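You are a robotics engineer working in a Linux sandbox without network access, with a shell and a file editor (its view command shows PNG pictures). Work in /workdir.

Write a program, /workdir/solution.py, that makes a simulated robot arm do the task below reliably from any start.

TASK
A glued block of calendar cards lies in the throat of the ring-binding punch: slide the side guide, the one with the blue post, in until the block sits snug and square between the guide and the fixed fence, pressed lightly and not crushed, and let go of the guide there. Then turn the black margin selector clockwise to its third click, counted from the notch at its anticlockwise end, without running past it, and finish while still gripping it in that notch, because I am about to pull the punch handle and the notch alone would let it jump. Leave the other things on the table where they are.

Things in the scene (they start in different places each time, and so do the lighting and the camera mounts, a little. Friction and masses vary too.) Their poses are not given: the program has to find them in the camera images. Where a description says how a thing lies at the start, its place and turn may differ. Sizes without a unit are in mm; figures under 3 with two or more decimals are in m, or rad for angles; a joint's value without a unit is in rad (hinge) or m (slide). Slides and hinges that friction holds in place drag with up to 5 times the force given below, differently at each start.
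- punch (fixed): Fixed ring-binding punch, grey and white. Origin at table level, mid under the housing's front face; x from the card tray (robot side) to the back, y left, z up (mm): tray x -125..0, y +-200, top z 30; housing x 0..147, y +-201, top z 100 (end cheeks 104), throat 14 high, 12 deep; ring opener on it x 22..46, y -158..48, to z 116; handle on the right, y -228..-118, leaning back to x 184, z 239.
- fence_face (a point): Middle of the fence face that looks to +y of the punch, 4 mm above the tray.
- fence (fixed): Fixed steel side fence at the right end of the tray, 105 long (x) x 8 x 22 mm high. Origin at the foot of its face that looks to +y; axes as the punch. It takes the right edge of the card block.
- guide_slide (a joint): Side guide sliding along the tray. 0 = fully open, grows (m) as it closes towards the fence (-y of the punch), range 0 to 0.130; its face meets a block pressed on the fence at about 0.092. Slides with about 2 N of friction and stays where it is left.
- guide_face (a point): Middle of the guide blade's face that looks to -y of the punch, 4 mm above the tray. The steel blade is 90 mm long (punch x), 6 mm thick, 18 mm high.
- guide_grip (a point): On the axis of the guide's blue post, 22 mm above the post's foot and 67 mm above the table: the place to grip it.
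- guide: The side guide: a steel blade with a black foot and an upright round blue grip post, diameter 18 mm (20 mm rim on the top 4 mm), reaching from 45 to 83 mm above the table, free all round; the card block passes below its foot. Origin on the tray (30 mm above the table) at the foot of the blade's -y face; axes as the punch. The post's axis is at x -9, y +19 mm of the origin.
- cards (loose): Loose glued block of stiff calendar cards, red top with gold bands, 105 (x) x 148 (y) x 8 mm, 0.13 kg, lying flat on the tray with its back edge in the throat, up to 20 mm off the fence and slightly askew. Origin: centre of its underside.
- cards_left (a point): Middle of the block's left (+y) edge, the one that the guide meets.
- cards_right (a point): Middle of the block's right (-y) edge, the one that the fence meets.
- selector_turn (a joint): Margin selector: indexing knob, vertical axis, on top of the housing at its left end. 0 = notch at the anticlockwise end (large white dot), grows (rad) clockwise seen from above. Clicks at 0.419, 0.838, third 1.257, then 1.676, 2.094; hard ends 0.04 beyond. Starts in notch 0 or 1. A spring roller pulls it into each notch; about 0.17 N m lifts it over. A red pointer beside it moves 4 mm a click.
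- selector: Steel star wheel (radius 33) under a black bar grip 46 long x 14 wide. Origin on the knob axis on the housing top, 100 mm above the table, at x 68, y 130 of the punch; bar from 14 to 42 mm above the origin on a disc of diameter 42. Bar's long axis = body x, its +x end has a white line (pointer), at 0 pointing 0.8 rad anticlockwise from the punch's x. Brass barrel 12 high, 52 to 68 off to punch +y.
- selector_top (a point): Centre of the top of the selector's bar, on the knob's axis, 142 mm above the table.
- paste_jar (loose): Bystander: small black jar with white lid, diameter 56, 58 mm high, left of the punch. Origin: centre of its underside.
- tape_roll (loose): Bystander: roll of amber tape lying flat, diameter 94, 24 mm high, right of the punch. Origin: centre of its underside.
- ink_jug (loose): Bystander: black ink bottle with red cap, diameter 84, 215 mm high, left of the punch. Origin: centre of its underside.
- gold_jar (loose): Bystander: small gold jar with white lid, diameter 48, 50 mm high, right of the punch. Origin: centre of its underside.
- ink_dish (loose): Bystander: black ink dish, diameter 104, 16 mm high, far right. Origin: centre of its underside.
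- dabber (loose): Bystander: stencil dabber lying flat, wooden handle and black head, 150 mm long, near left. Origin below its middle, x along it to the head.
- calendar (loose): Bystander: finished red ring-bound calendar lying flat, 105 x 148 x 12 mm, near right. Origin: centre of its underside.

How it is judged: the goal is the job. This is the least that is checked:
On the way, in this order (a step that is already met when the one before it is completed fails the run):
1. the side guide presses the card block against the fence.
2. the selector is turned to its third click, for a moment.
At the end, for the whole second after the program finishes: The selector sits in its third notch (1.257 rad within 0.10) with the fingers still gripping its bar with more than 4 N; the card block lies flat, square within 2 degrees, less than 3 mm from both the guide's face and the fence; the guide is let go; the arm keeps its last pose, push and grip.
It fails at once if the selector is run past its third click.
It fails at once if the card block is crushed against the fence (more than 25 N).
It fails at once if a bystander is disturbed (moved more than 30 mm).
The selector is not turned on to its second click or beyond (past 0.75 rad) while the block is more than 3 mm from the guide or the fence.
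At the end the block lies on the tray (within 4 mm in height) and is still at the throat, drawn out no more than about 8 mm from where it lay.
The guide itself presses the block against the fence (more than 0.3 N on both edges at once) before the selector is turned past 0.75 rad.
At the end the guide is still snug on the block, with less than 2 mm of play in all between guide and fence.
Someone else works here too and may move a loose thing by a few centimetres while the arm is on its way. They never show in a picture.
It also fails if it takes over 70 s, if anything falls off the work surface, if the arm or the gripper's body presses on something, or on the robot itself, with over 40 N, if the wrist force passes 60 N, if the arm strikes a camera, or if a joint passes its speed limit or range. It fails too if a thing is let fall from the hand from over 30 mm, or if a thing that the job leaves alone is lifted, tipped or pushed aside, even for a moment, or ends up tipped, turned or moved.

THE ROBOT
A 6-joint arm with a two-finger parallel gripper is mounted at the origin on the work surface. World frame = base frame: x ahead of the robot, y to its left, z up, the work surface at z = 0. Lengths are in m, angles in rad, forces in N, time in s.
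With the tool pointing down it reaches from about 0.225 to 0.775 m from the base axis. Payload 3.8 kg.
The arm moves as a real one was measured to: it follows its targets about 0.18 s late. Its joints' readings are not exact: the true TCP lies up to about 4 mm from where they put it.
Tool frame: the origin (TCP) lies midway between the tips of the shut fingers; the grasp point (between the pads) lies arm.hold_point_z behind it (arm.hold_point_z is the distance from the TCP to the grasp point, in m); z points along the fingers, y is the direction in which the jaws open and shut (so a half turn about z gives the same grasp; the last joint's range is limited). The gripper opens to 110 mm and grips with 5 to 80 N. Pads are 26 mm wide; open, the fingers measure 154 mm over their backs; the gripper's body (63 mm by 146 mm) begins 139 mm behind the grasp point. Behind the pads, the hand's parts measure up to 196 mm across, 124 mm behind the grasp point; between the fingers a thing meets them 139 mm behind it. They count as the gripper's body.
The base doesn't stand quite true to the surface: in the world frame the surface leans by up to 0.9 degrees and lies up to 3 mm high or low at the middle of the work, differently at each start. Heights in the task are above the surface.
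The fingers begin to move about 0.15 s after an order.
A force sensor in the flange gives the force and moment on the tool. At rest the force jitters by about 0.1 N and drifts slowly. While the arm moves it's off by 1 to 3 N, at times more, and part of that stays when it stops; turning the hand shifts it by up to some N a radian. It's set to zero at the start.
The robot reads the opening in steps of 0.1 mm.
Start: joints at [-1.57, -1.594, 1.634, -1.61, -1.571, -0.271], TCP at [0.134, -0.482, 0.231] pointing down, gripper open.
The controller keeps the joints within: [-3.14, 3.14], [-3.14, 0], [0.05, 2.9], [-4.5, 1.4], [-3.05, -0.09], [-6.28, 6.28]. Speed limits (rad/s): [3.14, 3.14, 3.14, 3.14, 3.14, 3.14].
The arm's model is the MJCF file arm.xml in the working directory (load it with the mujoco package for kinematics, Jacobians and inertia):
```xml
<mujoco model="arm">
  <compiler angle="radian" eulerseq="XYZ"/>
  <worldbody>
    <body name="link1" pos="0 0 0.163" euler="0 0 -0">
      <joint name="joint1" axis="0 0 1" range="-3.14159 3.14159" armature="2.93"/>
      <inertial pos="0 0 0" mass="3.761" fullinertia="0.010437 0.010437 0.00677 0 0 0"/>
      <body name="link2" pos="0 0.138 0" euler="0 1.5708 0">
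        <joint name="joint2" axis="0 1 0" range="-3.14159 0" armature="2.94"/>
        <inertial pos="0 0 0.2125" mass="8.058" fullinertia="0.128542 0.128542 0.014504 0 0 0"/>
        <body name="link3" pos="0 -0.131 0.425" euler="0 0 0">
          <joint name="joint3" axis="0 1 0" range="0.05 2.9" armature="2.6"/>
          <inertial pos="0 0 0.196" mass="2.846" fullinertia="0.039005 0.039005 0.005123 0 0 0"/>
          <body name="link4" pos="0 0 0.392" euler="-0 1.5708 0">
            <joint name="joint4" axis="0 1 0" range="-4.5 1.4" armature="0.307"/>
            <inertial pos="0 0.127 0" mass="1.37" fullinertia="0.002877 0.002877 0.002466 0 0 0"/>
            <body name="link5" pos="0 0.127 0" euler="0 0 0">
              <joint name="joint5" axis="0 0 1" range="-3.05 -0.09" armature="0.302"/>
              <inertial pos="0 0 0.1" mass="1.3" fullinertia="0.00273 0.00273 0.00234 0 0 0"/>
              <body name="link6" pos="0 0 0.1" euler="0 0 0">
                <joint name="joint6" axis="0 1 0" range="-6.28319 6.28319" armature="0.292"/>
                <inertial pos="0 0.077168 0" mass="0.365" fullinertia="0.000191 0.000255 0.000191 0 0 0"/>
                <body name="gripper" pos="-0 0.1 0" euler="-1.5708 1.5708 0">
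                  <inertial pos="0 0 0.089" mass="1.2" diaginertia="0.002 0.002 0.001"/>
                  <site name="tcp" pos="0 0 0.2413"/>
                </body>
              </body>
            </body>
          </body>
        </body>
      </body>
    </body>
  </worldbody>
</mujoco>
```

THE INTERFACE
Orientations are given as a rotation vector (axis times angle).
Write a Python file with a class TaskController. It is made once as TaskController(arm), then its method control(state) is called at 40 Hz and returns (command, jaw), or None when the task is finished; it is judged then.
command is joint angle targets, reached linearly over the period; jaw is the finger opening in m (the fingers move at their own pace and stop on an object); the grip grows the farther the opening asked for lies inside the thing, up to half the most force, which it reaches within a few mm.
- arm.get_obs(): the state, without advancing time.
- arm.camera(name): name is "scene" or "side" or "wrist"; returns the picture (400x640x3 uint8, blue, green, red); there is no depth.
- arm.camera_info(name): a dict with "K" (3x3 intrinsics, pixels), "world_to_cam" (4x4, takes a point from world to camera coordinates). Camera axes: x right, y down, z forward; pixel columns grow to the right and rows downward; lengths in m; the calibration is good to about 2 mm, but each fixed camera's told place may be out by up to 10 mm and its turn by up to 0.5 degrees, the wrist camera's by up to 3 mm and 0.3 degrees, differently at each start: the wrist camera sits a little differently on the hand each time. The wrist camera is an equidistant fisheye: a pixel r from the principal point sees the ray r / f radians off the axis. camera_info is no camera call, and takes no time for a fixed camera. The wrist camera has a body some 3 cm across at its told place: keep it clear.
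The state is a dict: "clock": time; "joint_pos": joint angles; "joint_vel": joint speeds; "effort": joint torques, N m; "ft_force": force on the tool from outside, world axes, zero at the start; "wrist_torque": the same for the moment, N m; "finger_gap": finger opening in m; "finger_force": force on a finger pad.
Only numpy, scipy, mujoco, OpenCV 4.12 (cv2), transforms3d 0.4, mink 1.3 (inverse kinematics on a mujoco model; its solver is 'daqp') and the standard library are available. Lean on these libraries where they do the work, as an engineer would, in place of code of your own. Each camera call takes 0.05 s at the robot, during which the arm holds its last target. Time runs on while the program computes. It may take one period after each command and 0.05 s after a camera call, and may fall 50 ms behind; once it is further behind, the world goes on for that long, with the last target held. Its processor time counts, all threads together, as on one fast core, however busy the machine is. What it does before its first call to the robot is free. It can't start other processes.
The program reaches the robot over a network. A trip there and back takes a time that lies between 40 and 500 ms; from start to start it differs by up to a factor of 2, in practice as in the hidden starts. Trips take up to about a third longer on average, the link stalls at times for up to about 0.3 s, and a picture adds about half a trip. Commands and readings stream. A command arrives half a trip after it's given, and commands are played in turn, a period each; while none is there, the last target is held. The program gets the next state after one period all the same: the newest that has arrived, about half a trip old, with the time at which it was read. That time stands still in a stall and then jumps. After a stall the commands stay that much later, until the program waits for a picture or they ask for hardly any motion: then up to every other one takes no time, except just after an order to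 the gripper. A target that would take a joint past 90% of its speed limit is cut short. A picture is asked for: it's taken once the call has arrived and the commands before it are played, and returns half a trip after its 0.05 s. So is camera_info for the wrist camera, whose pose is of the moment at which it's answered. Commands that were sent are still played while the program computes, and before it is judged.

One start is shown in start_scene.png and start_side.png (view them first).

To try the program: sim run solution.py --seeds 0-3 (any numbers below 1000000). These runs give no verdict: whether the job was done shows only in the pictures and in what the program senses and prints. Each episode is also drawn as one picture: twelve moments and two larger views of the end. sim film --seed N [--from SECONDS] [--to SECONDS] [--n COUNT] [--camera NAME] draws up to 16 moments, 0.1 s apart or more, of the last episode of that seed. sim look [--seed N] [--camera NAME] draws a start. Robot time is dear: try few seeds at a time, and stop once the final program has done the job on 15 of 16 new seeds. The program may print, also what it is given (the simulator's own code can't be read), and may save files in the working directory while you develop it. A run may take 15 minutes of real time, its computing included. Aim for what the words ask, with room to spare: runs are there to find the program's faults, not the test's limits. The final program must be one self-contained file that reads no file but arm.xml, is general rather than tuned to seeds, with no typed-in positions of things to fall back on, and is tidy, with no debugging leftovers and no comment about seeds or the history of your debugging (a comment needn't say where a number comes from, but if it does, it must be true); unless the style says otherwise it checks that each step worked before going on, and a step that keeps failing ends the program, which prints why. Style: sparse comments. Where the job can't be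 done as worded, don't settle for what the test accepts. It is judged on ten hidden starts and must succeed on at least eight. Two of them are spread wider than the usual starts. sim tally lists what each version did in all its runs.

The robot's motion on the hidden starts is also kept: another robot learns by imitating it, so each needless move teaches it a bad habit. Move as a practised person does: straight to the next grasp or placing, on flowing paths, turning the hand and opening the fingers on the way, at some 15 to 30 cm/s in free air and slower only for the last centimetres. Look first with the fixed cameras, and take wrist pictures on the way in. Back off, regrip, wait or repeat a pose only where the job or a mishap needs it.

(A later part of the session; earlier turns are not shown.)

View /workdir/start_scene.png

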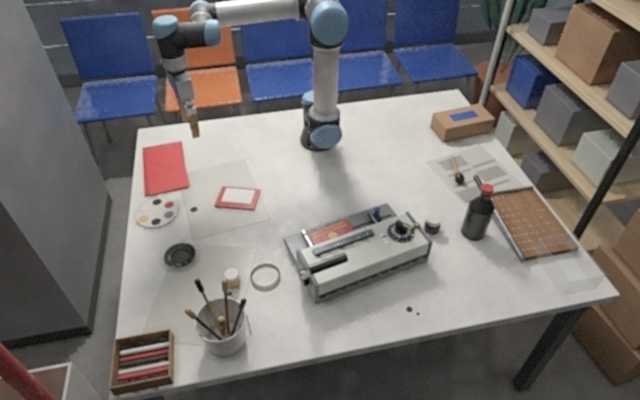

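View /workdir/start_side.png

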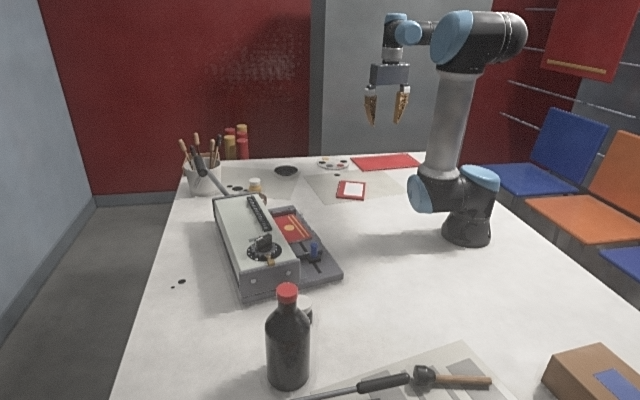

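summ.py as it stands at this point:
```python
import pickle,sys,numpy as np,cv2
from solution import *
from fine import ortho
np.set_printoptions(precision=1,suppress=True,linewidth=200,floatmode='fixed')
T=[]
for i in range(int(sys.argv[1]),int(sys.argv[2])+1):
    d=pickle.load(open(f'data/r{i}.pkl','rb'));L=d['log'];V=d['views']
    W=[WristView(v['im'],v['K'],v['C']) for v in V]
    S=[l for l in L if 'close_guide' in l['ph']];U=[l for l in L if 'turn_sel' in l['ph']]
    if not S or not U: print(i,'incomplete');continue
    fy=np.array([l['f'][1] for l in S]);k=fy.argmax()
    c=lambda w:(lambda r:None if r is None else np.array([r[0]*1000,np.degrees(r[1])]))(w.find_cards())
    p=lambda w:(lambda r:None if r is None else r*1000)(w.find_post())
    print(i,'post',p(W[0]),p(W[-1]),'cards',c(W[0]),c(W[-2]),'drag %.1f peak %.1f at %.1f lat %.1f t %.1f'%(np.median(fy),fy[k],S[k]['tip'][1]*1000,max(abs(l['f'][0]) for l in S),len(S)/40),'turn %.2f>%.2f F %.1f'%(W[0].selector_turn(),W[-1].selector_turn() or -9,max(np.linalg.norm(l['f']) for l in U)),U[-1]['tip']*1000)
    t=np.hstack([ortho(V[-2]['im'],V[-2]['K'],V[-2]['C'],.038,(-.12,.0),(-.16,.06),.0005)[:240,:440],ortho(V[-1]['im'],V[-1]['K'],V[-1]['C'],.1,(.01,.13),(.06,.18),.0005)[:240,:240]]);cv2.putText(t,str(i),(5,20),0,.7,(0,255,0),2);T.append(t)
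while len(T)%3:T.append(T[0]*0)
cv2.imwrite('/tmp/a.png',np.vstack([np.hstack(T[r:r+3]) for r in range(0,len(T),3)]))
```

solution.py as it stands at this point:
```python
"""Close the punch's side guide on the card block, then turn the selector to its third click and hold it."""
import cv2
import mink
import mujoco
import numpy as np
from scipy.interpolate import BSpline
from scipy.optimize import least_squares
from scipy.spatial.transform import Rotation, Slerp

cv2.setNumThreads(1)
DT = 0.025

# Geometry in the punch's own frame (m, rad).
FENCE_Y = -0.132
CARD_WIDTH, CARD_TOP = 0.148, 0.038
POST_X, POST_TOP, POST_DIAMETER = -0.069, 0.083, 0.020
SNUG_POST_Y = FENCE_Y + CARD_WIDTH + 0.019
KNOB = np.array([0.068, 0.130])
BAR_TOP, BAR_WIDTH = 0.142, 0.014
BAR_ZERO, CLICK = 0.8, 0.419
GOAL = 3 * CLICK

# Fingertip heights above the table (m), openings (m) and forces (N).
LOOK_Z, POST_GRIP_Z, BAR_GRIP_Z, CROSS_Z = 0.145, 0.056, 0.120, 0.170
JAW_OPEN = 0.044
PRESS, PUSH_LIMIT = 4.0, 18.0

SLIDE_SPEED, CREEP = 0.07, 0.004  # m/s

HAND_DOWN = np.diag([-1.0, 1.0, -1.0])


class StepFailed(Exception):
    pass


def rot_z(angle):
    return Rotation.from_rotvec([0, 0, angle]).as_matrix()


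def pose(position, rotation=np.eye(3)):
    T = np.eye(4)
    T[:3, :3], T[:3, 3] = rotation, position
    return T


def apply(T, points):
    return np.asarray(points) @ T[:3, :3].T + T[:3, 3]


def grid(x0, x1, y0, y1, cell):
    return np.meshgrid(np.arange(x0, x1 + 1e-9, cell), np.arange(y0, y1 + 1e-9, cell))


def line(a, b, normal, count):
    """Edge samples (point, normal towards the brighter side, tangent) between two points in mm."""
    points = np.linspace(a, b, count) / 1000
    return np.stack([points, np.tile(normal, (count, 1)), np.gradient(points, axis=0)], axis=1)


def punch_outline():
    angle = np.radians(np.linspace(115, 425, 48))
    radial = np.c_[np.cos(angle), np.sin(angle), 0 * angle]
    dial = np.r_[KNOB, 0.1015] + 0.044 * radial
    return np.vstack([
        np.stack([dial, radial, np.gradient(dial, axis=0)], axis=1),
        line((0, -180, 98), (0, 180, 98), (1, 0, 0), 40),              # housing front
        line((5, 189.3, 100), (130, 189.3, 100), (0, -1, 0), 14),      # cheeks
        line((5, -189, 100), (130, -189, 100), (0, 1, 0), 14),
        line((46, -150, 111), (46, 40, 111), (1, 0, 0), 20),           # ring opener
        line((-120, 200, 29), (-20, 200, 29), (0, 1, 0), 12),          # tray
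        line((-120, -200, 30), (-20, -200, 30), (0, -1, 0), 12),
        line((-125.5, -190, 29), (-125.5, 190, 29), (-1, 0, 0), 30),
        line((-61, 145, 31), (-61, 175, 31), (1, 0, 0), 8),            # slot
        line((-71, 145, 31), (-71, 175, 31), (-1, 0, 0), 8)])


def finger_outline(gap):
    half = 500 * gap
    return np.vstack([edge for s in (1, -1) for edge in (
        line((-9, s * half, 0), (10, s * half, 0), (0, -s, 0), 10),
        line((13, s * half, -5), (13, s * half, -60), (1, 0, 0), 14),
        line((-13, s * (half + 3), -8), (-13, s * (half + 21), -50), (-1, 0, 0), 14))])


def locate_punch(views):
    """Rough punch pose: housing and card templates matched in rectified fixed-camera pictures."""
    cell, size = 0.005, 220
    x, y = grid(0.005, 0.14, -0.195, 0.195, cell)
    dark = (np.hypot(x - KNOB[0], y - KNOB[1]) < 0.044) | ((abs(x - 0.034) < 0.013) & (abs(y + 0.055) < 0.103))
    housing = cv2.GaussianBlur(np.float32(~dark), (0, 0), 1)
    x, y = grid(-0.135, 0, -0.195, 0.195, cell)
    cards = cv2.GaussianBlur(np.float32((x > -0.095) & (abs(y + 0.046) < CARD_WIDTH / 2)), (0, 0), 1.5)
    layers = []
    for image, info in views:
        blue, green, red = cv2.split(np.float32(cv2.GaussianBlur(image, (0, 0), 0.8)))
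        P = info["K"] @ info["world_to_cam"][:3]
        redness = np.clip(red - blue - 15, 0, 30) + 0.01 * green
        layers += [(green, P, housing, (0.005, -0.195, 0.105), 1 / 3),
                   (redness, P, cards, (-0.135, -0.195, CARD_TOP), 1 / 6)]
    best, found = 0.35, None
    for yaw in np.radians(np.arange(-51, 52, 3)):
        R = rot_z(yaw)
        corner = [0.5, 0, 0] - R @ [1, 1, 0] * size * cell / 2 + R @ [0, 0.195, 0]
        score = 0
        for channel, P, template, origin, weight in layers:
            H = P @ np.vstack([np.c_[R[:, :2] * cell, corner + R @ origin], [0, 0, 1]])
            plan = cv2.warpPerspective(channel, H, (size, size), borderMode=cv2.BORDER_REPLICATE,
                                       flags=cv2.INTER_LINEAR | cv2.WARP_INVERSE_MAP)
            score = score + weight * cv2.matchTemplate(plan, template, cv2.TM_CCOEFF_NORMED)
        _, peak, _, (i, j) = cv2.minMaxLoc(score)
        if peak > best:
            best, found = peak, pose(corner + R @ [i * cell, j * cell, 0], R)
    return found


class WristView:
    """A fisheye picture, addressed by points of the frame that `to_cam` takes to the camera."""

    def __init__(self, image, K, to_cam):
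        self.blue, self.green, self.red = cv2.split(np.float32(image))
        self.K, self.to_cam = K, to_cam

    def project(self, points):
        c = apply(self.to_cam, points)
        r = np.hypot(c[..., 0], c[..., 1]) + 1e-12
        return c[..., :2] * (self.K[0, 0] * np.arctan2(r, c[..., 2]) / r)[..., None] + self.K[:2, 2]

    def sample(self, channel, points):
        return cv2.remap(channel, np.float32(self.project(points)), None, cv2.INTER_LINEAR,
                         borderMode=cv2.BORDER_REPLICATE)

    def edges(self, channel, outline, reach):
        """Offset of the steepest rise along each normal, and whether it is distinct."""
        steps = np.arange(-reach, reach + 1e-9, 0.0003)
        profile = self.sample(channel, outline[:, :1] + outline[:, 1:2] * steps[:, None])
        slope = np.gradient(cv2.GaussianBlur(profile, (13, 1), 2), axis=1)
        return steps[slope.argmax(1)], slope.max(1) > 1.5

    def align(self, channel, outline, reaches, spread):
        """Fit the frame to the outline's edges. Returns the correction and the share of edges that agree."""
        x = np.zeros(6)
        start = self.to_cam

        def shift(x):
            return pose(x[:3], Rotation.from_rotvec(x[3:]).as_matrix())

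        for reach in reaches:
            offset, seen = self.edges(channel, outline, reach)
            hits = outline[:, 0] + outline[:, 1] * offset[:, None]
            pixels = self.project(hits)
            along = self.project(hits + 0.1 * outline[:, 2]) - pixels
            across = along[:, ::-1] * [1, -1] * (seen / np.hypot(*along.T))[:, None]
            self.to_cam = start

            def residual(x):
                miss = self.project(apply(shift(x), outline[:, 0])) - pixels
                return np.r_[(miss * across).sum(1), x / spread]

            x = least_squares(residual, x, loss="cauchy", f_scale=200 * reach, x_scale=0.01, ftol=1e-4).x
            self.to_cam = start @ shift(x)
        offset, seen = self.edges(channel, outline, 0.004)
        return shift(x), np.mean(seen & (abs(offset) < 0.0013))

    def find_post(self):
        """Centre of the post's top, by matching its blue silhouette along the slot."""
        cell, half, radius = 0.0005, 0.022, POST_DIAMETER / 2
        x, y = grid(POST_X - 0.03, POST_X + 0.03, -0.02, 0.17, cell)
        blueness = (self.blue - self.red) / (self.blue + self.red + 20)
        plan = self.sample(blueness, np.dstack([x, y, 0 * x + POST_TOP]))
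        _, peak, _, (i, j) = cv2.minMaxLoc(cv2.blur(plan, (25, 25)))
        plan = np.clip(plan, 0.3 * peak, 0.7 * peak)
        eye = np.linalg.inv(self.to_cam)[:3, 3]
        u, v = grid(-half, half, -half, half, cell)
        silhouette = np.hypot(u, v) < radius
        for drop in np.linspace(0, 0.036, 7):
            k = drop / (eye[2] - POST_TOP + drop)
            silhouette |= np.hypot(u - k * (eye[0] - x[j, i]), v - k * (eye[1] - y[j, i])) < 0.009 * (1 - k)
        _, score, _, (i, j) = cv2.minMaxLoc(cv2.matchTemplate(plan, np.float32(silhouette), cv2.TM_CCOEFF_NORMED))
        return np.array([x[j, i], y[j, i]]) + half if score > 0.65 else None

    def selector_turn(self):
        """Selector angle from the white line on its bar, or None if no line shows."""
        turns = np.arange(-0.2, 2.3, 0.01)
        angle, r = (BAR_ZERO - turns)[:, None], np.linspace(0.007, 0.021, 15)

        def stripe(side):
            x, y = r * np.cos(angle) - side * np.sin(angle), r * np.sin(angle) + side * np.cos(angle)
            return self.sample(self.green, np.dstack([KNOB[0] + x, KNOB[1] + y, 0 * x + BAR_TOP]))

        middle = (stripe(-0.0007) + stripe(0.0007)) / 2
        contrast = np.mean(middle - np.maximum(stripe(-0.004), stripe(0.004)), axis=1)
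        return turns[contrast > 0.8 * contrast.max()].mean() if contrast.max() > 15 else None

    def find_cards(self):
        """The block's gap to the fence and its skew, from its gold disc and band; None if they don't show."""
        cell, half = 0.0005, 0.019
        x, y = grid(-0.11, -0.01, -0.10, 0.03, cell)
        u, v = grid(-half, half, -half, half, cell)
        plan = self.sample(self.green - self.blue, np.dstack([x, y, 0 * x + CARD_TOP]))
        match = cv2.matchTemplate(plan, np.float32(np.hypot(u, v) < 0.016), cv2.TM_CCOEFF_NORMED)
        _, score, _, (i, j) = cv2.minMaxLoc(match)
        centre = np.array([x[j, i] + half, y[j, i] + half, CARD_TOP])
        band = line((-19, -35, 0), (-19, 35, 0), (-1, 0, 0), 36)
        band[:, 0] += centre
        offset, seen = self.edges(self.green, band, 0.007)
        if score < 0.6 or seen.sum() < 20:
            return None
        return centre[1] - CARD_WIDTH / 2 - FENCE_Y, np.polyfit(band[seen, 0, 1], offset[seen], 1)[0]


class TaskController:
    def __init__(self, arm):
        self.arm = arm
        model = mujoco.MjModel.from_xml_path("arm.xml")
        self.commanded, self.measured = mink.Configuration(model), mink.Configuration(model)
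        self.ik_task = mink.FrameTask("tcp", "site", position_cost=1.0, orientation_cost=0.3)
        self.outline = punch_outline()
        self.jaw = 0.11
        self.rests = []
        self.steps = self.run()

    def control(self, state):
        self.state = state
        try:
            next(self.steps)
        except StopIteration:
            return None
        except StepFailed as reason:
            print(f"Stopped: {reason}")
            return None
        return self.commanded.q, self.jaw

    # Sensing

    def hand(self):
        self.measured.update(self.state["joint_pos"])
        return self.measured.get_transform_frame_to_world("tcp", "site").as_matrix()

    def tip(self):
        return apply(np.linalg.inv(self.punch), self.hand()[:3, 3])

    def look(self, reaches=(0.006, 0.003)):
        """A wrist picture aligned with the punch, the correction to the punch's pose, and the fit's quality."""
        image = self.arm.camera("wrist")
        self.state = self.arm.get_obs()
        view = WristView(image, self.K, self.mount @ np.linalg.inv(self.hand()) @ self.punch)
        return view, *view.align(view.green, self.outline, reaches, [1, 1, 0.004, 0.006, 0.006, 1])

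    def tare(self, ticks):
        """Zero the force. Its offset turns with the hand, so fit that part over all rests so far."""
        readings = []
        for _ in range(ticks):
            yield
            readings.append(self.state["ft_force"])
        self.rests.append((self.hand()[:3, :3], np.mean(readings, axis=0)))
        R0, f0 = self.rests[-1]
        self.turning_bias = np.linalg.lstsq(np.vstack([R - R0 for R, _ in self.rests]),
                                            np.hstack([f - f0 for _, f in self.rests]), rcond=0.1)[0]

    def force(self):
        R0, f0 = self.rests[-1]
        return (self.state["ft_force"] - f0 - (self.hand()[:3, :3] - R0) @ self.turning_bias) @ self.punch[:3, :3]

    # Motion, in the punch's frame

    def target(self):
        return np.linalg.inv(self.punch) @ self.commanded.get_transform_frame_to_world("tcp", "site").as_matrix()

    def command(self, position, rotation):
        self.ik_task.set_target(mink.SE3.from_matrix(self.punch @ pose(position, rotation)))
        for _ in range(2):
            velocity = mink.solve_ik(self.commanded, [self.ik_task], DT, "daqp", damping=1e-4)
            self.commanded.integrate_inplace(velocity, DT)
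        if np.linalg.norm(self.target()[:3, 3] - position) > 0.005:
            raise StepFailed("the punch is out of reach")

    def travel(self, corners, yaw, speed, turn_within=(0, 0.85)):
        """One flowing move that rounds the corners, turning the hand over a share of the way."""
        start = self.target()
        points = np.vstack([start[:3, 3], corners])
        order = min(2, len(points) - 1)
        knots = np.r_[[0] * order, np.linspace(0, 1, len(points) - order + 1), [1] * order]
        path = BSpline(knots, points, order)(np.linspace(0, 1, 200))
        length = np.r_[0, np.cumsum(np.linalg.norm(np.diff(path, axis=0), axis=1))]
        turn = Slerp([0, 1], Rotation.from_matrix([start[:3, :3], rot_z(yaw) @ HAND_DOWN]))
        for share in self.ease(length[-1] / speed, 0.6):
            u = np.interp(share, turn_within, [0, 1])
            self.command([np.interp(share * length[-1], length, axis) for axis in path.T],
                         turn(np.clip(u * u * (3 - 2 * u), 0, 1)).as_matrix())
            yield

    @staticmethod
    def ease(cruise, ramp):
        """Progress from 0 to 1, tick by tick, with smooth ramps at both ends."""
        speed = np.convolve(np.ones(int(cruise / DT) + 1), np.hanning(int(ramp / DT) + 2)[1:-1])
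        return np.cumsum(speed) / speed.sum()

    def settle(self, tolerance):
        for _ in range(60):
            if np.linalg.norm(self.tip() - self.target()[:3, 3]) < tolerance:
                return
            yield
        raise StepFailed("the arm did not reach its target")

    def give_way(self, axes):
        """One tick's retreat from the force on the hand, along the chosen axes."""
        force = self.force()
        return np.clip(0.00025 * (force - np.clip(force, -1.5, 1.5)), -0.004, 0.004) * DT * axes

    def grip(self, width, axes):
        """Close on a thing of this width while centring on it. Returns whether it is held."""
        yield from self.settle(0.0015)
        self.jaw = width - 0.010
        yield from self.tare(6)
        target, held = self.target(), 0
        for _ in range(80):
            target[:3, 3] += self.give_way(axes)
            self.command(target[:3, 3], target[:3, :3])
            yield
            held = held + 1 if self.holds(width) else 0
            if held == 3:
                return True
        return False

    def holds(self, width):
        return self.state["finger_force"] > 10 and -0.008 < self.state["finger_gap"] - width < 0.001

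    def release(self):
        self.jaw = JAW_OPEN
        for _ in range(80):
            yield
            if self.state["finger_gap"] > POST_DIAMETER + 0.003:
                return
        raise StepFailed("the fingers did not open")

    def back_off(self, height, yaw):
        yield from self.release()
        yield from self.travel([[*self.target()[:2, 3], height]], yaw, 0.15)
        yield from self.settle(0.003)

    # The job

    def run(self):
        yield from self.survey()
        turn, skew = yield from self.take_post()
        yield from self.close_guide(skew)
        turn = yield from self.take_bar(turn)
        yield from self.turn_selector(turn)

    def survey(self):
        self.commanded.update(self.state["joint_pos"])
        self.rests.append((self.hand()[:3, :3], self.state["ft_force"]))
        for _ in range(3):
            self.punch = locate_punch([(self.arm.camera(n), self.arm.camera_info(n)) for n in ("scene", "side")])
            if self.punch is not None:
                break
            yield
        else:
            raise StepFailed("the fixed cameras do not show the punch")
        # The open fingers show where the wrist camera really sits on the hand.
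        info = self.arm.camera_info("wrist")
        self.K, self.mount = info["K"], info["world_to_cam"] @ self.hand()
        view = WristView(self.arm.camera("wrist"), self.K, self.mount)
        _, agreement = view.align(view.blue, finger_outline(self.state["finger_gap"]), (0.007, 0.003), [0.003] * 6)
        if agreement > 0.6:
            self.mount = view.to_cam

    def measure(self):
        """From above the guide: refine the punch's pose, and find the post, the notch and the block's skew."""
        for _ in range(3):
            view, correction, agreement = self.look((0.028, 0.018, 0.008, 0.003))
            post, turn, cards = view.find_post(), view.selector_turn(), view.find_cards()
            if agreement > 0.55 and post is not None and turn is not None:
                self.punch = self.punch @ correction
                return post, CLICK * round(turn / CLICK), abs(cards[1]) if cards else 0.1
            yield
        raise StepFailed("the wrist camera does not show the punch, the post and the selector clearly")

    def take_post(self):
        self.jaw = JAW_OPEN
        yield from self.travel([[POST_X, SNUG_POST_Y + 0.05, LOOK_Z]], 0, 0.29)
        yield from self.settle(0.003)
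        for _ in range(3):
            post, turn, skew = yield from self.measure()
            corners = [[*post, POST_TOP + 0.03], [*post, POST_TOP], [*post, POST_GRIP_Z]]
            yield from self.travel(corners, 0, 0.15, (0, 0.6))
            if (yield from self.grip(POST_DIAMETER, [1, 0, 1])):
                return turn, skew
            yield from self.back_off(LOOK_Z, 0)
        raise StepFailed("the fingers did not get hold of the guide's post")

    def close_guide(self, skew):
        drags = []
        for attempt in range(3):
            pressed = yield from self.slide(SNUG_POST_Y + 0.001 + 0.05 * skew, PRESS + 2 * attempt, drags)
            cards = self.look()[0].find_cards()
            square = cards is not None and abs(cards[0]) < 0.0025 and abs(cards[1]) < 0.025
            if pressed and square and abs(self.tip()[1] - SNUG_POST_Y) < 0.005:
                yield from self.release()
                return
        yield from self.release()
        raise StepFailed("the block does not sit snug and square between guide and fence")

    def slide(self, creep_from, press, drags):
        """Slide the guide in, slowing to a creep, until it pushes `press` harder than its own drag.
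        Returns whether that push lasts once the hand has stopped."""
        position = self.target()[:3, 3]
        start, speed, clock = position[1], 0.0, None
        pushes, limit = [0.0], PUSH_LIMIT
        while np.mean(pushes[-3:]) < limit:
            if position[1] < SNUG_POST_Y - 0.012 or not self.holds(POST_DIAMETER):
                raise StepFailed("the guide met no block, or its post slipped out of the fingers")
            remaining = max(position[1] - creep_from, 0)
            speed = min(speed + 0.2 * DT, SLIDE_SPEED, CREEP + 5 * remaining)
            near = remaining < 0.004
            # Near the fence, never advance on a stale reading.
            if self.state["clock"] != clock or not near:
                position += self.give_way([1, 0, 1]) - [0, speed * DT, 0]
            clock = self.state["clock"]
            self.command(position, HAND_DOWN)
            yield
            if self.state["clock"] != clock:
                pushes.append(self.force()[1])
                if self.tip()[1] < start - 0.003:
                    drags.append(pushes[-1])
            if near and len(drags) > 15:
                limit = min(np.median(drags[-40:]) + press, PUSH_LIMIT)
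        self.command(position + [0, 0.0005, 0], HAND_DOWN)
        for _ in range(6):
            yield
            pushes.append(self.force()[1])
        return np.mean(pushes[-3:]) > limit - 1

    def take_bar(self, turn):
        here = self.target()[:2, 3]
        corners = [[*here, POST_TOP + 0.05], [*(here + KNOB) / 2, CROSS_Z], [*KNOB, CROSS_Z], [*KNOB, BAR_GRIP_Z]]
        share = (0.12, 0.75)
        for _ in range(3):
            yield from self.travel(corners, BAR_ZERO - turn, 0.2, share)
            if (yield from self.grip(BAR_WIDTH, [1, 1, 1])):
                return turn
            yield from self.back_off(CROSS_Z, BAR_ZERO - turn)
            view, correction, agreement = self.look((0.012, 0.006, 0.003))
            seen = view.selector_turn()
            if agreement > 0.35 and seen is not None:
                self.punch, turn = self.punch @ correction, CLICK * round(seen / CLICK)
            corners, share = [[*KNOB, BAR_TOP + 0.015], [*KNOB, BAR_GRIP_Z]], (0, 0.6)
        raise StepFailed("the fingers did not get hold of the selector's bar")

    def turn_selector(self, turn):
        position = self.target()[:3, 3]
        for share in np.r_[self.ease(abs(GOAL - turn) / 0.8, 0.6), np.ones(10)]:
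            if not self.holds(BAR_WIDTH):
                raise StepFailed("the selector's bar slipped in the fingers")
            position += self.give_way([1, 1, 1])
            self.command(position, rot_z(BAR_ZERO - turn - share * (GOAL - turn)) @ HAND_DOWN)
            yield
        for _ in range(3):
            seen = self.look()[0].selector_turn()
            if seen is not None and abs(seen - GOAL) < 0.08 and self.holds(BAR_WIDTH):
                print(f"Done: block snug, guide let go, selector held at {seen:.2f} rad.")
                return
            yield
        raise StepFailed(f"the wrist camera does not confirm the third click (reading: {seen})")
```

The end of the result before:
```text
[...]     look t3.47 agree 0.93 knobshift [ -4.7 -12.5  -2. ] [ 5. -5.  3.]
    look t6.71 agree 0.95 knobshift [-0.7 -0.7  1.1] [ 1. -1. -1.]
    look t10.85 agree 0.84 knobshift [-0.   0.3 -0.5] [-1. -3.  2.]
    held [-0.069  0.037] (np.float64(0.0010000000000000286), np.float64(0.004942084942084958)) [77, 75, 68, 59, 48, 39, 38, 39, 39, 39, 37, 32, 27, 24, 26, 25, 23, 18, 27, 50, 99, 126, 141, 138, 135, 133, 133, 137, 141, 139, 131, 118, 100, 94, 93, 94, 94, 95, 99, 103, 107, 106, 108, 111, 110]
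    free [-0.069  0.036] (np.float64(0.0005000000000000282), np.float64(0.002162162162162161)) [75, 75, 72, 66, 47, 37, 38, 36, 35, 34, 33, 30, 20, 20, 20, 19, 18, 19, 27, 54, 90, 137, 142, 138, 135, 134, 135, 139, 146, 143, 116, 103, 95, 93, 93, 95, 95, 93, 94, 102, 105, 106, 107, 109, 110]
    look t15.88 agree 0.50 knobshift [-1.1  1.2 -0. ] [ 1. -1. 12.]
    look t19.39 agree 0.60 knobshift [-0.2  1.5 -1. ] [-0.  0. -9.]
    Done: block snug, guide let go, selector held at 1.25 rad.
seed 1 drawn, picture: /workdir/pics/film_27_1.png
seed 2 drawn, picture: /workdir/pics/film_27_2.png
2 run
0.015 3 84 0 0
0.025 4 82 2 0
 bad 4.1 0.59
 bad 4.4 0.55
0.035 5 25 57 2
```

```bash
cd /workdir; python - <<'E'
s=open('solution.py').read()
def rep(a,b):
    global s
    assert a in s,a; s=s.replace(a,b)
rep('''        for _ in range(3):
            view, correction, agreement = self.look((0.028, 0.018, 0.008, 0.003))''','''        for wider in ((), (0.036,), (0.05, 0.036)):
            view, correction, agreement = self.look((*wider, 0.028, 0.018, 0.008, 0.003))''')
rep('agreement > 0.55','agreement > 0.65')
rep('''< 0.005:
                yield from self.release()
''','''< 0.005:
                print(f"Block snug: {1000 * cards[0]:.1f} mm from the fence, {np.degrees(cards[1]):.1f} deg askew, "
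                      f"pressed with {self.force()[1] - np.median(drags):.0f} N.")
                yield from self.release()
''')
rep('Done: block snug, guide let go, selector held at {seen:.2f} rad.','Done: selector held in its third notch, at {seen:.2f} rad.')
open('solution.py','w').write(s)
E
sim run solution.py --seeds 100-107 | grep -v -e printed: ; sed -n '/^class TaskController/,$p' solution.py
```

```text
seed 100: ran (15.12 s, 0.12 s of it while the program computed)
  peaks (forces smoothed over 0.04 s; joint_speed as a share of its limit): {'wrist_N': 15.35, 'joint_speed': 0.35}
    Block snug: 1.0 mm from the fence, 0.0 deg askew, pressed with 7 N.
    Done: selector held in its third notch, at 1.25 rad.
seed 101: ran (15.32 s, 0.12 s of it while the program computed)
  peaks (forces smoothed over 0.04 s; joint_speed as a share of its limit): {'wrist_N': 13.37, 'joint_speed': 0.36}
    Block snug: 1.0 mm from the fence, -0.5 deg askew, pressed with 7 N.
    Done: selector held in its third notch, at 1.28 rad.
seed 102: ran (14.82 s, 0.12 s of it while the program computed)
  peaks (forces smoothed over 0.04 s; joint_speed as a share of its limit): {'wrist_N': 12.69, 'joint_speed': 0.33}
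    Block snug: 0.5 mm from the fence, 0.0 deg askew, pressed with 7 N.
    Done: selector held in its third notch, at 1.26 rad.
seed 103: ran (14.64 s, 0.12 s of it while the program computed)
  peaks (forces smoothed over 0.04 s; joint_speed as a share of its limit): {'wrist_N': 18.54, 'joint_speed': 0.34}
    Block snug: 0.5 mm from the fence, 0.0 deg askew, pressed with 8 N.
    Done: selector held in its third notch, at 1.25 rad.
seed 104: ran (14.34 s, 0.12 s of it while the program computed)
  peaks (forces smoothed over 0.04 s; joint_speed as a share of its limit): {'wrist_N': 18.78, 'joint_speed': 0.25}
    Block snug: 1.0 mm from the fence, -0.0 deg askew, pressed with 7 N.
    Done: selector held in its third notch, at 1.26 rad.
seed 105: ran (15.94 s, 0.1 s of it while the program computed)
  peaks (forces smoothed over 0.04 s; joint_speed as a share of its limit): {'wrist_N': 17.8, 'joint_speed': 0.28}
    Block snug: 1.0 mm from the fence, -0.1 deg askew, pressed with 7 N.
    Done: selector held in its third notch, at 1.25 rad.
seed 106: ran (14.63 s, 0.1 s of it while the program computed)
  peaks (forces smoothed over 0.04 s; joint_speed as a share of its limit): {'wrist_N': 12.61, 'joint_speed': 0.32}
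    Block snug: 0.5 mm from the fence, 0.2 deg askew, pressed with 7 N.
    Done: selector held in its third notch, at 1.27 rad.
seed 107: ran (14.23 s, 0.12 s of it while the program computed)
  peaks (forces smoothed over 0.04 s; joint_speed as a share of its limit): {'wrist_N': 12.6, 'joint_speed': 0.25}
    Block snug: 0.5 mm from the fence, 0.3 deg askew, pressed with 7 N.
    Done: selector held in its third notch, at 1.25 rad.
seed 100 drawn, picture: /workdir/pics/film_35_100.png
seed 101 drawn, picture: /workdir/pics/film_35_101.png
seed 102 drawn, picture: /workdir/pics/film_35_102.png
seed 103 drawn, picture: /workdir/pics/film_35_103.png
seed 104 drawn, picture: /workdir/pics/film_35_104.png
seed 105 drawn, picture: /workdir/pics/film_35_105.png
seed 106 drawn, picture: /workdir/pics/film_35_106.png
seed 107 drawn, picture: /workdir/pics/film_35_107.png
8 run
class TaskController:
    def __init__(self, arm):
        self.arm = arm
        model = mujoco.MjModel.from_xml_path("arm.xml")
        self.commanded, self.measured = mink.Configuration(model), mink.Configuration(model)
        self.ik_task = mink.FrameTask("tcp", "site", position_cost=1.0, orientation_cost=0.3)
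        self.outline = punch_outline()
        self.jaw = 0.11
        self.rests = []
        self.steps = self.run()

    def control(self, state):
        self.state = state
        try:
            next(self.steps)
        except StopIteration:
            return None
        except StepFailed as reason:
            print(f"Stopped: {reason}")
            return None
        return self.commanded.q, self.jaw

    # Sensing

    def hand(self):
        self.measured.update(self.state["joint_pos"])
        return self.measured.get_transform_frame_to_world("tcp", "site").as_matrix()

    def tip(self):
        return apply(np.linalg.inv(self.punch), self.hand()[:3, 3])

    def look(self, reaches=(0.006, 0.003)):
        """A wrist picture aligned with the punch, the correction to the punch's pose, and the fit's quality."""
        image = self.arm.camera("wrist")
        self.state = self.arm.get_obs()
        view = WristView(image, self.K, self.mount @ np.linalg.inv(self.hand()) @ self.punch)
        return view, *view.align(view.green, self.outline, reaches, [1, 1, 0.004, 0.006, 0.006, 1])

    def tare(self, ticks):
        """Zero the force. Its offset turns with the hand, so fit that part over all rests so far."""
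        readings = []
        for _ in range(ticks):
            yield
            readings.append(self.state["ft_force"])
        self.rests.append((self.hand()[:3, :3], np.mean(readings, axis=0)))
        R0, f0 = self.rests[-1]
        self.turning_bias = np.linalg.lstsq(np.vstack([R - R0 for R, _ in self.rests]),
                                            np.hstack([f - f0 for _, f in self.rests]), rcond=0.1)[0]

    def force(self):
        R0, f0 = self.rests[-1]
        return (self.state["ft_force"] - f0 - (self.hand()[:3, :3] - R0) @ self.turning_bias) @ self.punch[:3, :3]

    # Motion, in the punch's frame

    def target(self):
        return np.linalg.inv(self.punch) @ self.commanded.get_transform_frame_to_world("tcp", "site").as_matrix()

    def command(self, position, rotation):
        self.ik_task.set_target(mink.SE3.from_matrix(self.punch @ pose(position, rotation)))
        for _ in range(2):
            velocity = mink.solve_ik(self.commanded, [self.ik_task], DT, "daqp", damping=1e-4)
            self.commanded.integrate_inplace(velocity, DT)
        if np.linalg.norm(self.target()[:3, 3] - position) > 0.005:
            raise StepFailed("the punch is out of reach")

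    def travel(self, corners, yaw, speed, turn_within=(0, 0.85)):
        """One flowing move that rounds the corners, turning the hand over a share of the way."""
        start = self.target()
        points = np.vstack([start[:3, 3], corners])
        order = min(2, len(points) - 1)
        knots = np.r_[[0] * order, np.linspace(0, 1, len(points) - order + 1), [1] * order]
        path = BSpline(knots, points, order)(np.linspace(0, 1, 200))
        length = np.r_[0, np.cumsum(np.linalg.norm(np.diff(path, axis=0), axis=1))]
        turn = Slerp([0, 1], Rotation.from_matrix([start[:3, :3], rot_z(yaw) @ HAND_DOWN]))
        for share in self.ease(length[-1] / speed, 0.6):
            u = np.interp(share, turn_within, [0, 1])
            self.command([np.interp(share * length[-1], length, axis) for axis in path.T],
                         turn(np.clip(u * u * (3 - 2 * u), 0, 1)).as_matrix())
            yield

    @staticmethod
    def ease(cruise, ramp):
        """Progress from 0 to 1, tick by tick, with smooth ramps at both ends."""
        speed = np.convolve(np.ones(int(cruise / DT) + 1), np.hanning(int(ramp / DT) + 2)[1:-1])
        return np.cumsum(speed) / speed.sum()

    def settle(self, tolerance):
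        for _ in range(60):
            if np.linalg.norm(self.tip() - self.target()[:3, 3]) < tolerance:
                return
            yield
        raise StepFailed("the arm did not reach its target")

    def give_way(self, axes):
        """One tick's retreat from the force on the hand, along the chosen axes."""
        force = self.force()
        return np.clip(0.00025 * (force - np.clip(force, -1.5, 1.5)), -0.004, 0.004) * DT * axes

    def grip(self, width, axes):
        """Close on a thing of this width while centring on it. Returns whether it is held."""
        yield from self.settle(0.0015)
        self.jaw = width - 0.010
        yield from self.tare(6)
        target, held = self.target(), 0
        for _ in range(80):
            target[:3, 3] += self.give_way(axes)
            self.command(target[:3, 3], target[:3, :3])
            yield
            held = held + 1 if self.holds(width) else 0
            if held == 3:
                return True
        return False

    def holds(self, width):
        return self.state["finger_force"] > 10 and -0.008 < self.state["finger_gap"] - width < 0.001

    def release(self):
        self.jaw = JAW_OPEN
        for _ in range(80):
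            yield
            if self.state["finger_gap"] > POST_DIAMETER + 0.003:
                return
        raise StepFailed("the fingers did not open")

    def back_off(self, height, yaw):
        yield from self.release()
        yield from self.travel([[*self.target()[:2, 3], height]], yaw, 0.15)
        yield from self.settle(0.003)

    # The job

    def run(self):
        yield from self.survey()
        turn, skew = yield from self.take_post()
        yield from self.close_guide(skew)
        turn = yield from self.take_bar(turn)
        yield from self.turn_selector(turn)

    def survey(self):
        self.commanded.update(self.state["joint_pos"])
        self.rests.append((self.hand()[:3, :3], self.state["ft_force"]))
        for _ in range(3):
            self.punch = locate_punch([(self.arm.camera(n), self.arm.camera_info(n)) for n in ("scene", "side")])
            if self.punch is not None:
                break
            yield
        else:
            raise StepFailed("the fixed cameras do not show the punch")
        # The open fingers show where the wrist camera really sits on the hand.
        info = self.arm.camera_info("wrist")
        self.K, self.mount = info["K"], info["world_to_cam"] @ self.hand()
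        view = WristView(self.arm.camera("wrist"), self.K, self.mount)
        _, agreement = view.align(view.blue, finger_outline(self.state["finger_gap"]), (0.007, 0.003), [0.003] * 6)
        if agreement > 0.6:
            self.mount = view.to_cam

    def measure(self):
        """From above the guide: refine the punch's pose, and find the post, the notch and the block's skew."""
        for wider in ((), (0.036,), (0.05, 0.036)):
            view, correction, agreement = self.look((*wider, 0.028, 0.018, 0.008, 0.003))
            post, turn, cards = view.find_post(), view.selector_turn(), view.find_cards()
            if agreement > 0.65 and post is not None and turn is not None:
                self.punch = self.punch @ correction
                return post, CLICK * round(turn / CLICK), abs(cards[1]) if cards else 0.1
            yield
        raise StepFailed("the wrist camera does not show the punch, the post and the selector clearly")

    def take_post(self):
        self.jaw = JAW_OPEN
        yield from self.travel([[POST_X, SNUG_POST_Y + 0.05, LOOK_Z]], 0, 0.29)
        yield from self.settle(0.003)
        for _ in range(3):
            post, turn, skew = yield from self.measure()
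            corners = [[*post, POST_TOP + 0.03], [*post, POST_TOP], [*post, POST_GRIP_Z]]
            yield from self.travel(corners, 0, 0.15, (0, 0.6))
            if (yield from self.grip(POST_DIAMETER, [1, 0, 1])):
                return turn, skew
            yield from self.back_off(LOOK_Z, 0)
        raise StepFailed("the fingers did not get hold of the guide's post")

    def close_guide(self, skew):
        drags = []
        for attempt in range(3):
            pressed = yield from self.slide(SNUG_POST_Y + 0.001 + 0.05 * skew, PRESS + 2 * attempt, drags)
            cards = self.look()[0].find_cards()
            square = cards is not None and abs(cards[0]) < 0.0025 and abs(cards[1]) < 0.025
            if pressed and square and abs(self.tip()[1] - SNUG_POST_Y) < 0.005:
                print(f"Block snug: {1000 * cards[0]:.1f} mm from the fence, {np.degrees(cards[1]):.1f} deg askew, "
                      f"pressed with {self.force()[1] - np.median(drags):.0f} N.")
                yield from self.release()
                return
        yield from self.release()
        raise StepFailed("the block does not sit snug and square between guide and fence")

    def slide(self, creep_from, press, drags):
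        """Slide the guide in, slowing to a creep, until it pushes `press` harder than its own drag.
        Returns whether that push lasts once the hand has stopped."""
        position = self.target()[:3, 3]
        start, speed, clock = position[1], 0.0, None
        pushes, limit = [0.0], PUSH_LIMIT
        while np.mean(pushes[-3:]) < limit:
            if position[1] < SNUG_POST_Y - 0.012 or not self.holds(POST_DIAMETER):
                raise StepFailed("the guide met no block, or its post slipped out of the fingers")
            remaining = max(position[1] - creep_from, 0)
            speed = min(speed + 0.2 * DT, SLIDE_SPEED, CREEP + 5 * remaining)
            near = remaining < 0.004
            # Near the fence, never advance on a stale reading.
            if self.state["clock"] != clock or not near:
                position += self.give_way([1, 0, 1]) - [0, speed * DT, 0]
            clock = self.state["clock"]
            self.command(position, HAND_DOWN)
            yield
            if self.state["clock"] != clock:
                pushes.append(self.force()[1])
                if self.tip()[1] < start - 0.003:
                    drags.append(pushes[-1])
            if near and len(drags) > 15:
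                limit = min(np.median(drags[-40:]) + press, PUSH_LIMIT)
        self.command(position + [0, 0.0005, 0], HAND_DOWN)
        for _ in range(6):
            yield
            pushes.append(self.force()[1])
        return np.mean(pushes[-3:]) > limit - 1

    def take_bar(self, turn):
        here = self.target()[:2, 3]
        corners = [[*here, POST_TOP + 0.05], [*(here + KNOB) / 2, CROSS_Z], [*KNOB, CROSS_Z], [*KNOB, BAR_GRIP_Z]]
        share = (0.12, 0.75)
        for _ in range(3):
            yield from self.travel(corners, BAR_ZERO - turn, 0.2, share)
            if (yield from self.grip(BAR_WIDTH, [1, 1, 1])):
                return turn
            yield from self.back_off(CROSS_Z, BAR_ZERO - turn)
            view, correction, agreement = self.look((0.012, 0.006, 0.003))
            seen = view.selector_turn()
            if agreement > 0.35 and seen is not None:
                self.punch, turn = self.punch @ correction, CLICK * round(seen / CLICK)
            corners, share = [[*KNOB, BAR_TOP + 0.015], [*KNOB, BAR_GRIP_Z]], (0, 0.6)
        raise StepFailed("the fingers did not get hold of the selector's bar")

    def turn_selector(self, turn):
        position = self.target()[:3, 3]
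        for share in np.r_[self.ease(abs(GOAL - turn) / 0.8, 0.6), np.ones(10)]:
            if not self.holds(BAR_WIDTH):
                raise StepFailed("the selector's bar slipped in the fingers")
            position += self.give_way([1, 1, 1])
            self.command(position, rot_z(BAR_ZERO - turn - share * (GOAL - turn)) @ HAND_DOWN)
            yield
        for _ in range(3):
            seen = self.look()[0].selector_turn()
            if seen is not None and abs(seen - GOAL) < 0.08 and self.holds(BAR_WIDTH):
                print(f"Done: selector held in its third notch, at {seen:.2f} rad.")
                return
            yield
        raise StepFailed(f"the wrist camera does not confirm the third click (reading: {seen})")
```

```bash
cd /workdir; sim run solution.py --seeds 108-115 | grep -v -e printed: -e drawn; python -c "
import cv2,glob,numpy as np
A=[];B=[]
for s in range(100,116):
    im=cv2.imread(sorted(glob.glob(f'pics/film_*_{s}.png'))[-1])
    t=cv2.resize(im[850:990,240:510],None,fx=1.8,fy=1.8,interpolation=cv2.INTER_CUBIC);cv2.putText(t,str(s),(5,20),0,.7,(0,160,0),2);A.append(t)
    t=np.hstack([im[50:190,40:290],im[500:640,940:1190]]);cv2.putText(t,str(s),(5,15),0,.5,(0,255,0),1);B.append(t)
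cv2.imwrite('/tmp/a.png',np.vstack([np.hstack(A[r:r+4]) for r in range(0,16,4)]))
cv2.imwrite('/tmp/b.png',np.vstack([np.hstack(B[r:r+4]) for r in range(0,16,4)]))"; sim tally
```

View /tmp/a.png

View /tmp/b.png

```text
seed 108: ran (14.09 s, 0.12 s of it while the program computed)
  peaks (forces smoothed over 0.04 s; joint_speed as a share of its limit): {'wrist_N': 15.91, 'joint_speed': 0.27}
    Block snug: 0.5 mm from the fence, 0.1 deg askew, pressed with 7 N.
    Done: selector held in its third notch, at 1.26 rad.
seed 109: ran (16.36 s, 0.12 s of it while the program computed)
  peaks (forces smoothed over 0.04 s; joint_speed as a share of its limit): {'wrist_N': 17.85, 'joint_speed': 0.35}
    Block snug: 1.0 mm from the fence, -0.4 deg askew, pressed with 9 N.
    Done: selector held in its third notch, at 1.27 rad.
seed 110: ran (14.57 s, 0.12 s of it while the program computed)
  peaks (forces smoothed over 0.04 s; joint_speed as a share of its limit): {'wrist_N': 12.8, 'joint_speed': 0.25}
    Block snug: 0.5 mm from the fence, 0.0 deg askew, pressed with 7 N.
    Done: selector held in its third notch, at 1.26 rad.
seed 111: ran (14.58 s, 0.12 s of it while the program computed)
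  peaks (forces smoothed over 0.04 s; joint_speed as a share of its limit): {'wrist_N': 11.64, 'joint_speed': 0.25}
    Block snug: 1.0 mm from the fence, -0.6 deg askew, pressed with 6 N.
    Done: selector held in its third notch, at 1.28 rad.
seed 112: ran (13.98 s, 0.11 s of it while the program computed)
  peaks (forces smoothed over 0.04 s; joint_speed as a share of its limit): {'wrist_N': 12.76, 'joint_speed': 0.25}
    Block snug: 1.0 mm from the fence, 0.5 deg askew, pressed with 6 N.
    Done: selector held in its third notch, at 1.24 rad.
seed 113: ran (14.78 s, 0.12 s of it while the program computed)
  peaks (forces smoothed over 0.04 s; joint_speed as a share of its limit): {'wrist_N': 13.82, 'joint_speed': 0.33}
    Block snug: 0.5 mm from the fence, 0.3 deg askew, pressed with 7 N.
    Done: selector held in its third notch, at 1.25 rad.
seed 114: ran (13.79 s, 0.12 s of it while the program computed)
  peaks (forces smoothed over 0.04 s; joint_speed as a share of its limit): {'wrist_N': 12.32, 'joint_speed': 0.25}
    Block snug: 1.0 mm from the fence, 0.1 deg askew, pressed with 8 N.
    Done: selector held in its third notch, at 1.25 rad.
seed 115: ran (14.67 s, 0.12 s of it while the program computed)
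  peaks (forces smoothed over 0.04 s; joint_speed as a share of its limit): {'wrist_N': 19.01, 'joint_speed': 0.27}
    Block snug: 0.5 mm from the fence, 0.0 deg askew, pressed with 8 N.
    Done: selector held in its third notch, at 1.26 rad.
8 run
version 1, probe0.py: 12 runs, on seeds 0-11; peak wrist force 0 N, highest fall 0 mm, largest shift of a thing to be left alone 0 mm
version 2, probe1.py: 4 runs, on seeds 0-3; peak wrist force 1 N, highest fall 0 mm, largest shift of a thing to be left alone 0 mm
version 3, dev.py: 1 runs, on seeds 0; peak wrist force 1 N, highest fall 0 mm, largest shift of a thing to be left alone 0 mm
version 4, dev.py: 1 runs, on seeds 0; peak wrist force 10 N, highest fall 0 mm, largest shift of a thing to be left alone 0 mm
version 5, dev.py: 1 runs, on seeds 0; peak wrist force 15 N, highest fall 0 mm, largest shift of a thing to be left alone 0 mm
version 6, dev.py: 6 runs, on seeds 1-6; peak wrist force 17 N, highest fall 0 mm, largest shift of a thing to be left alone 0 mm
version 7, dev.py: 2 runs, on seeds 1-2; peak wrist force 18 N, highest fall 0 mm, largest shift of a thing to be left alone 0 mm
version 8, solution.py as it stands: 16 runs, on seeds 100-115; peak wrist force 19 N, highest fall 0 mm, largest shift of a thing to be left alone 0 mm
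```

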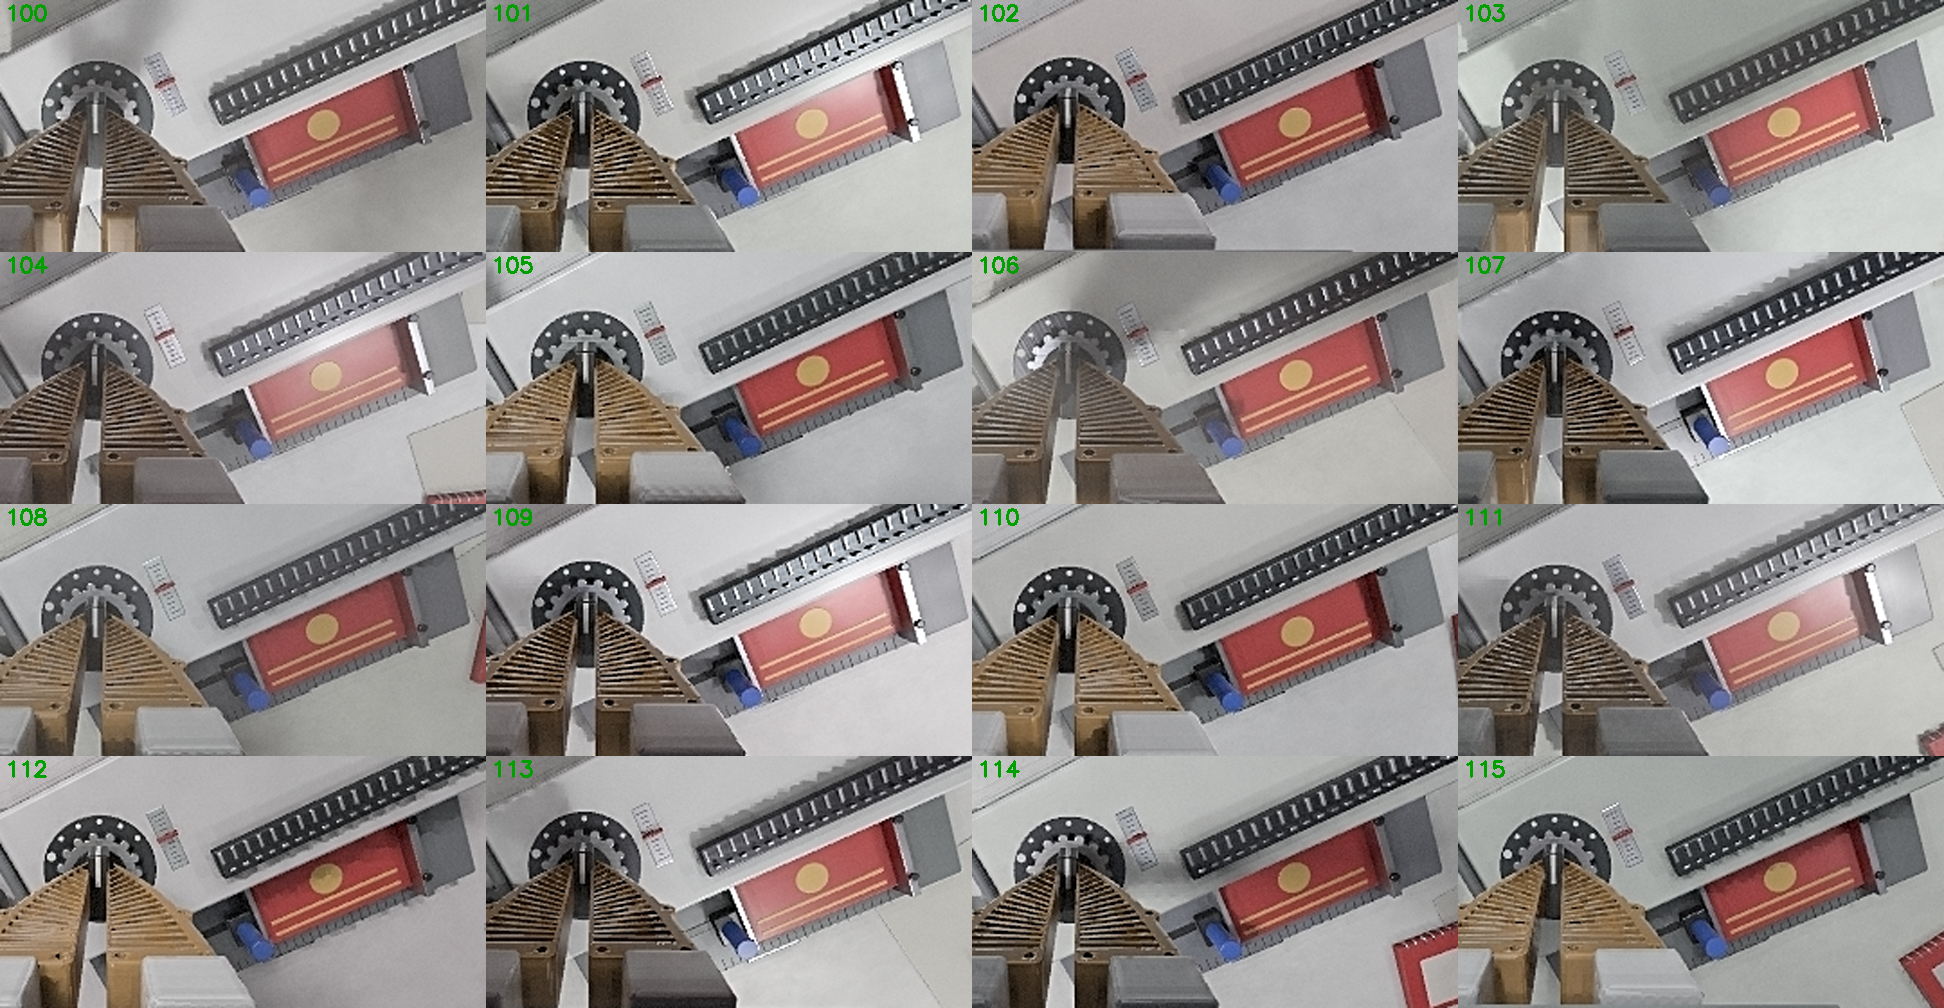

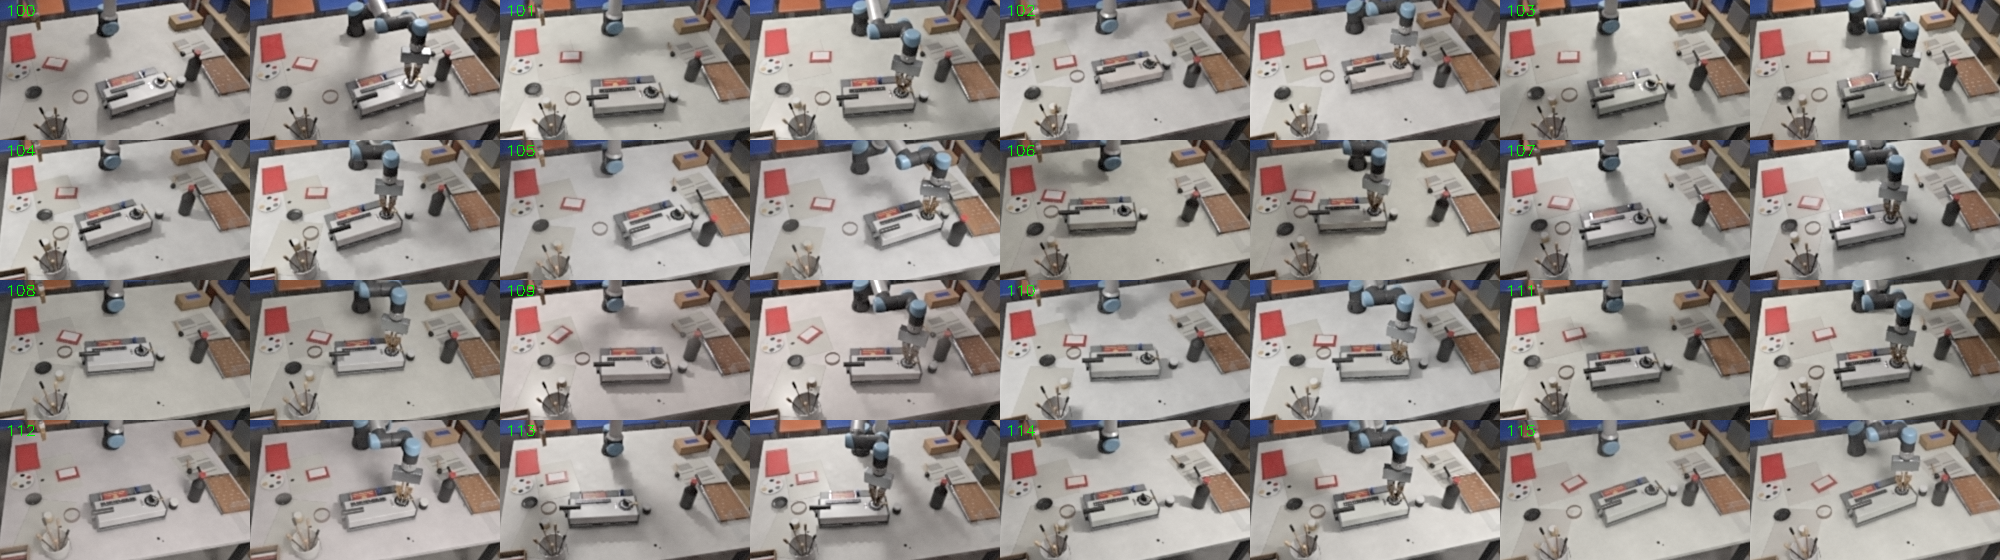

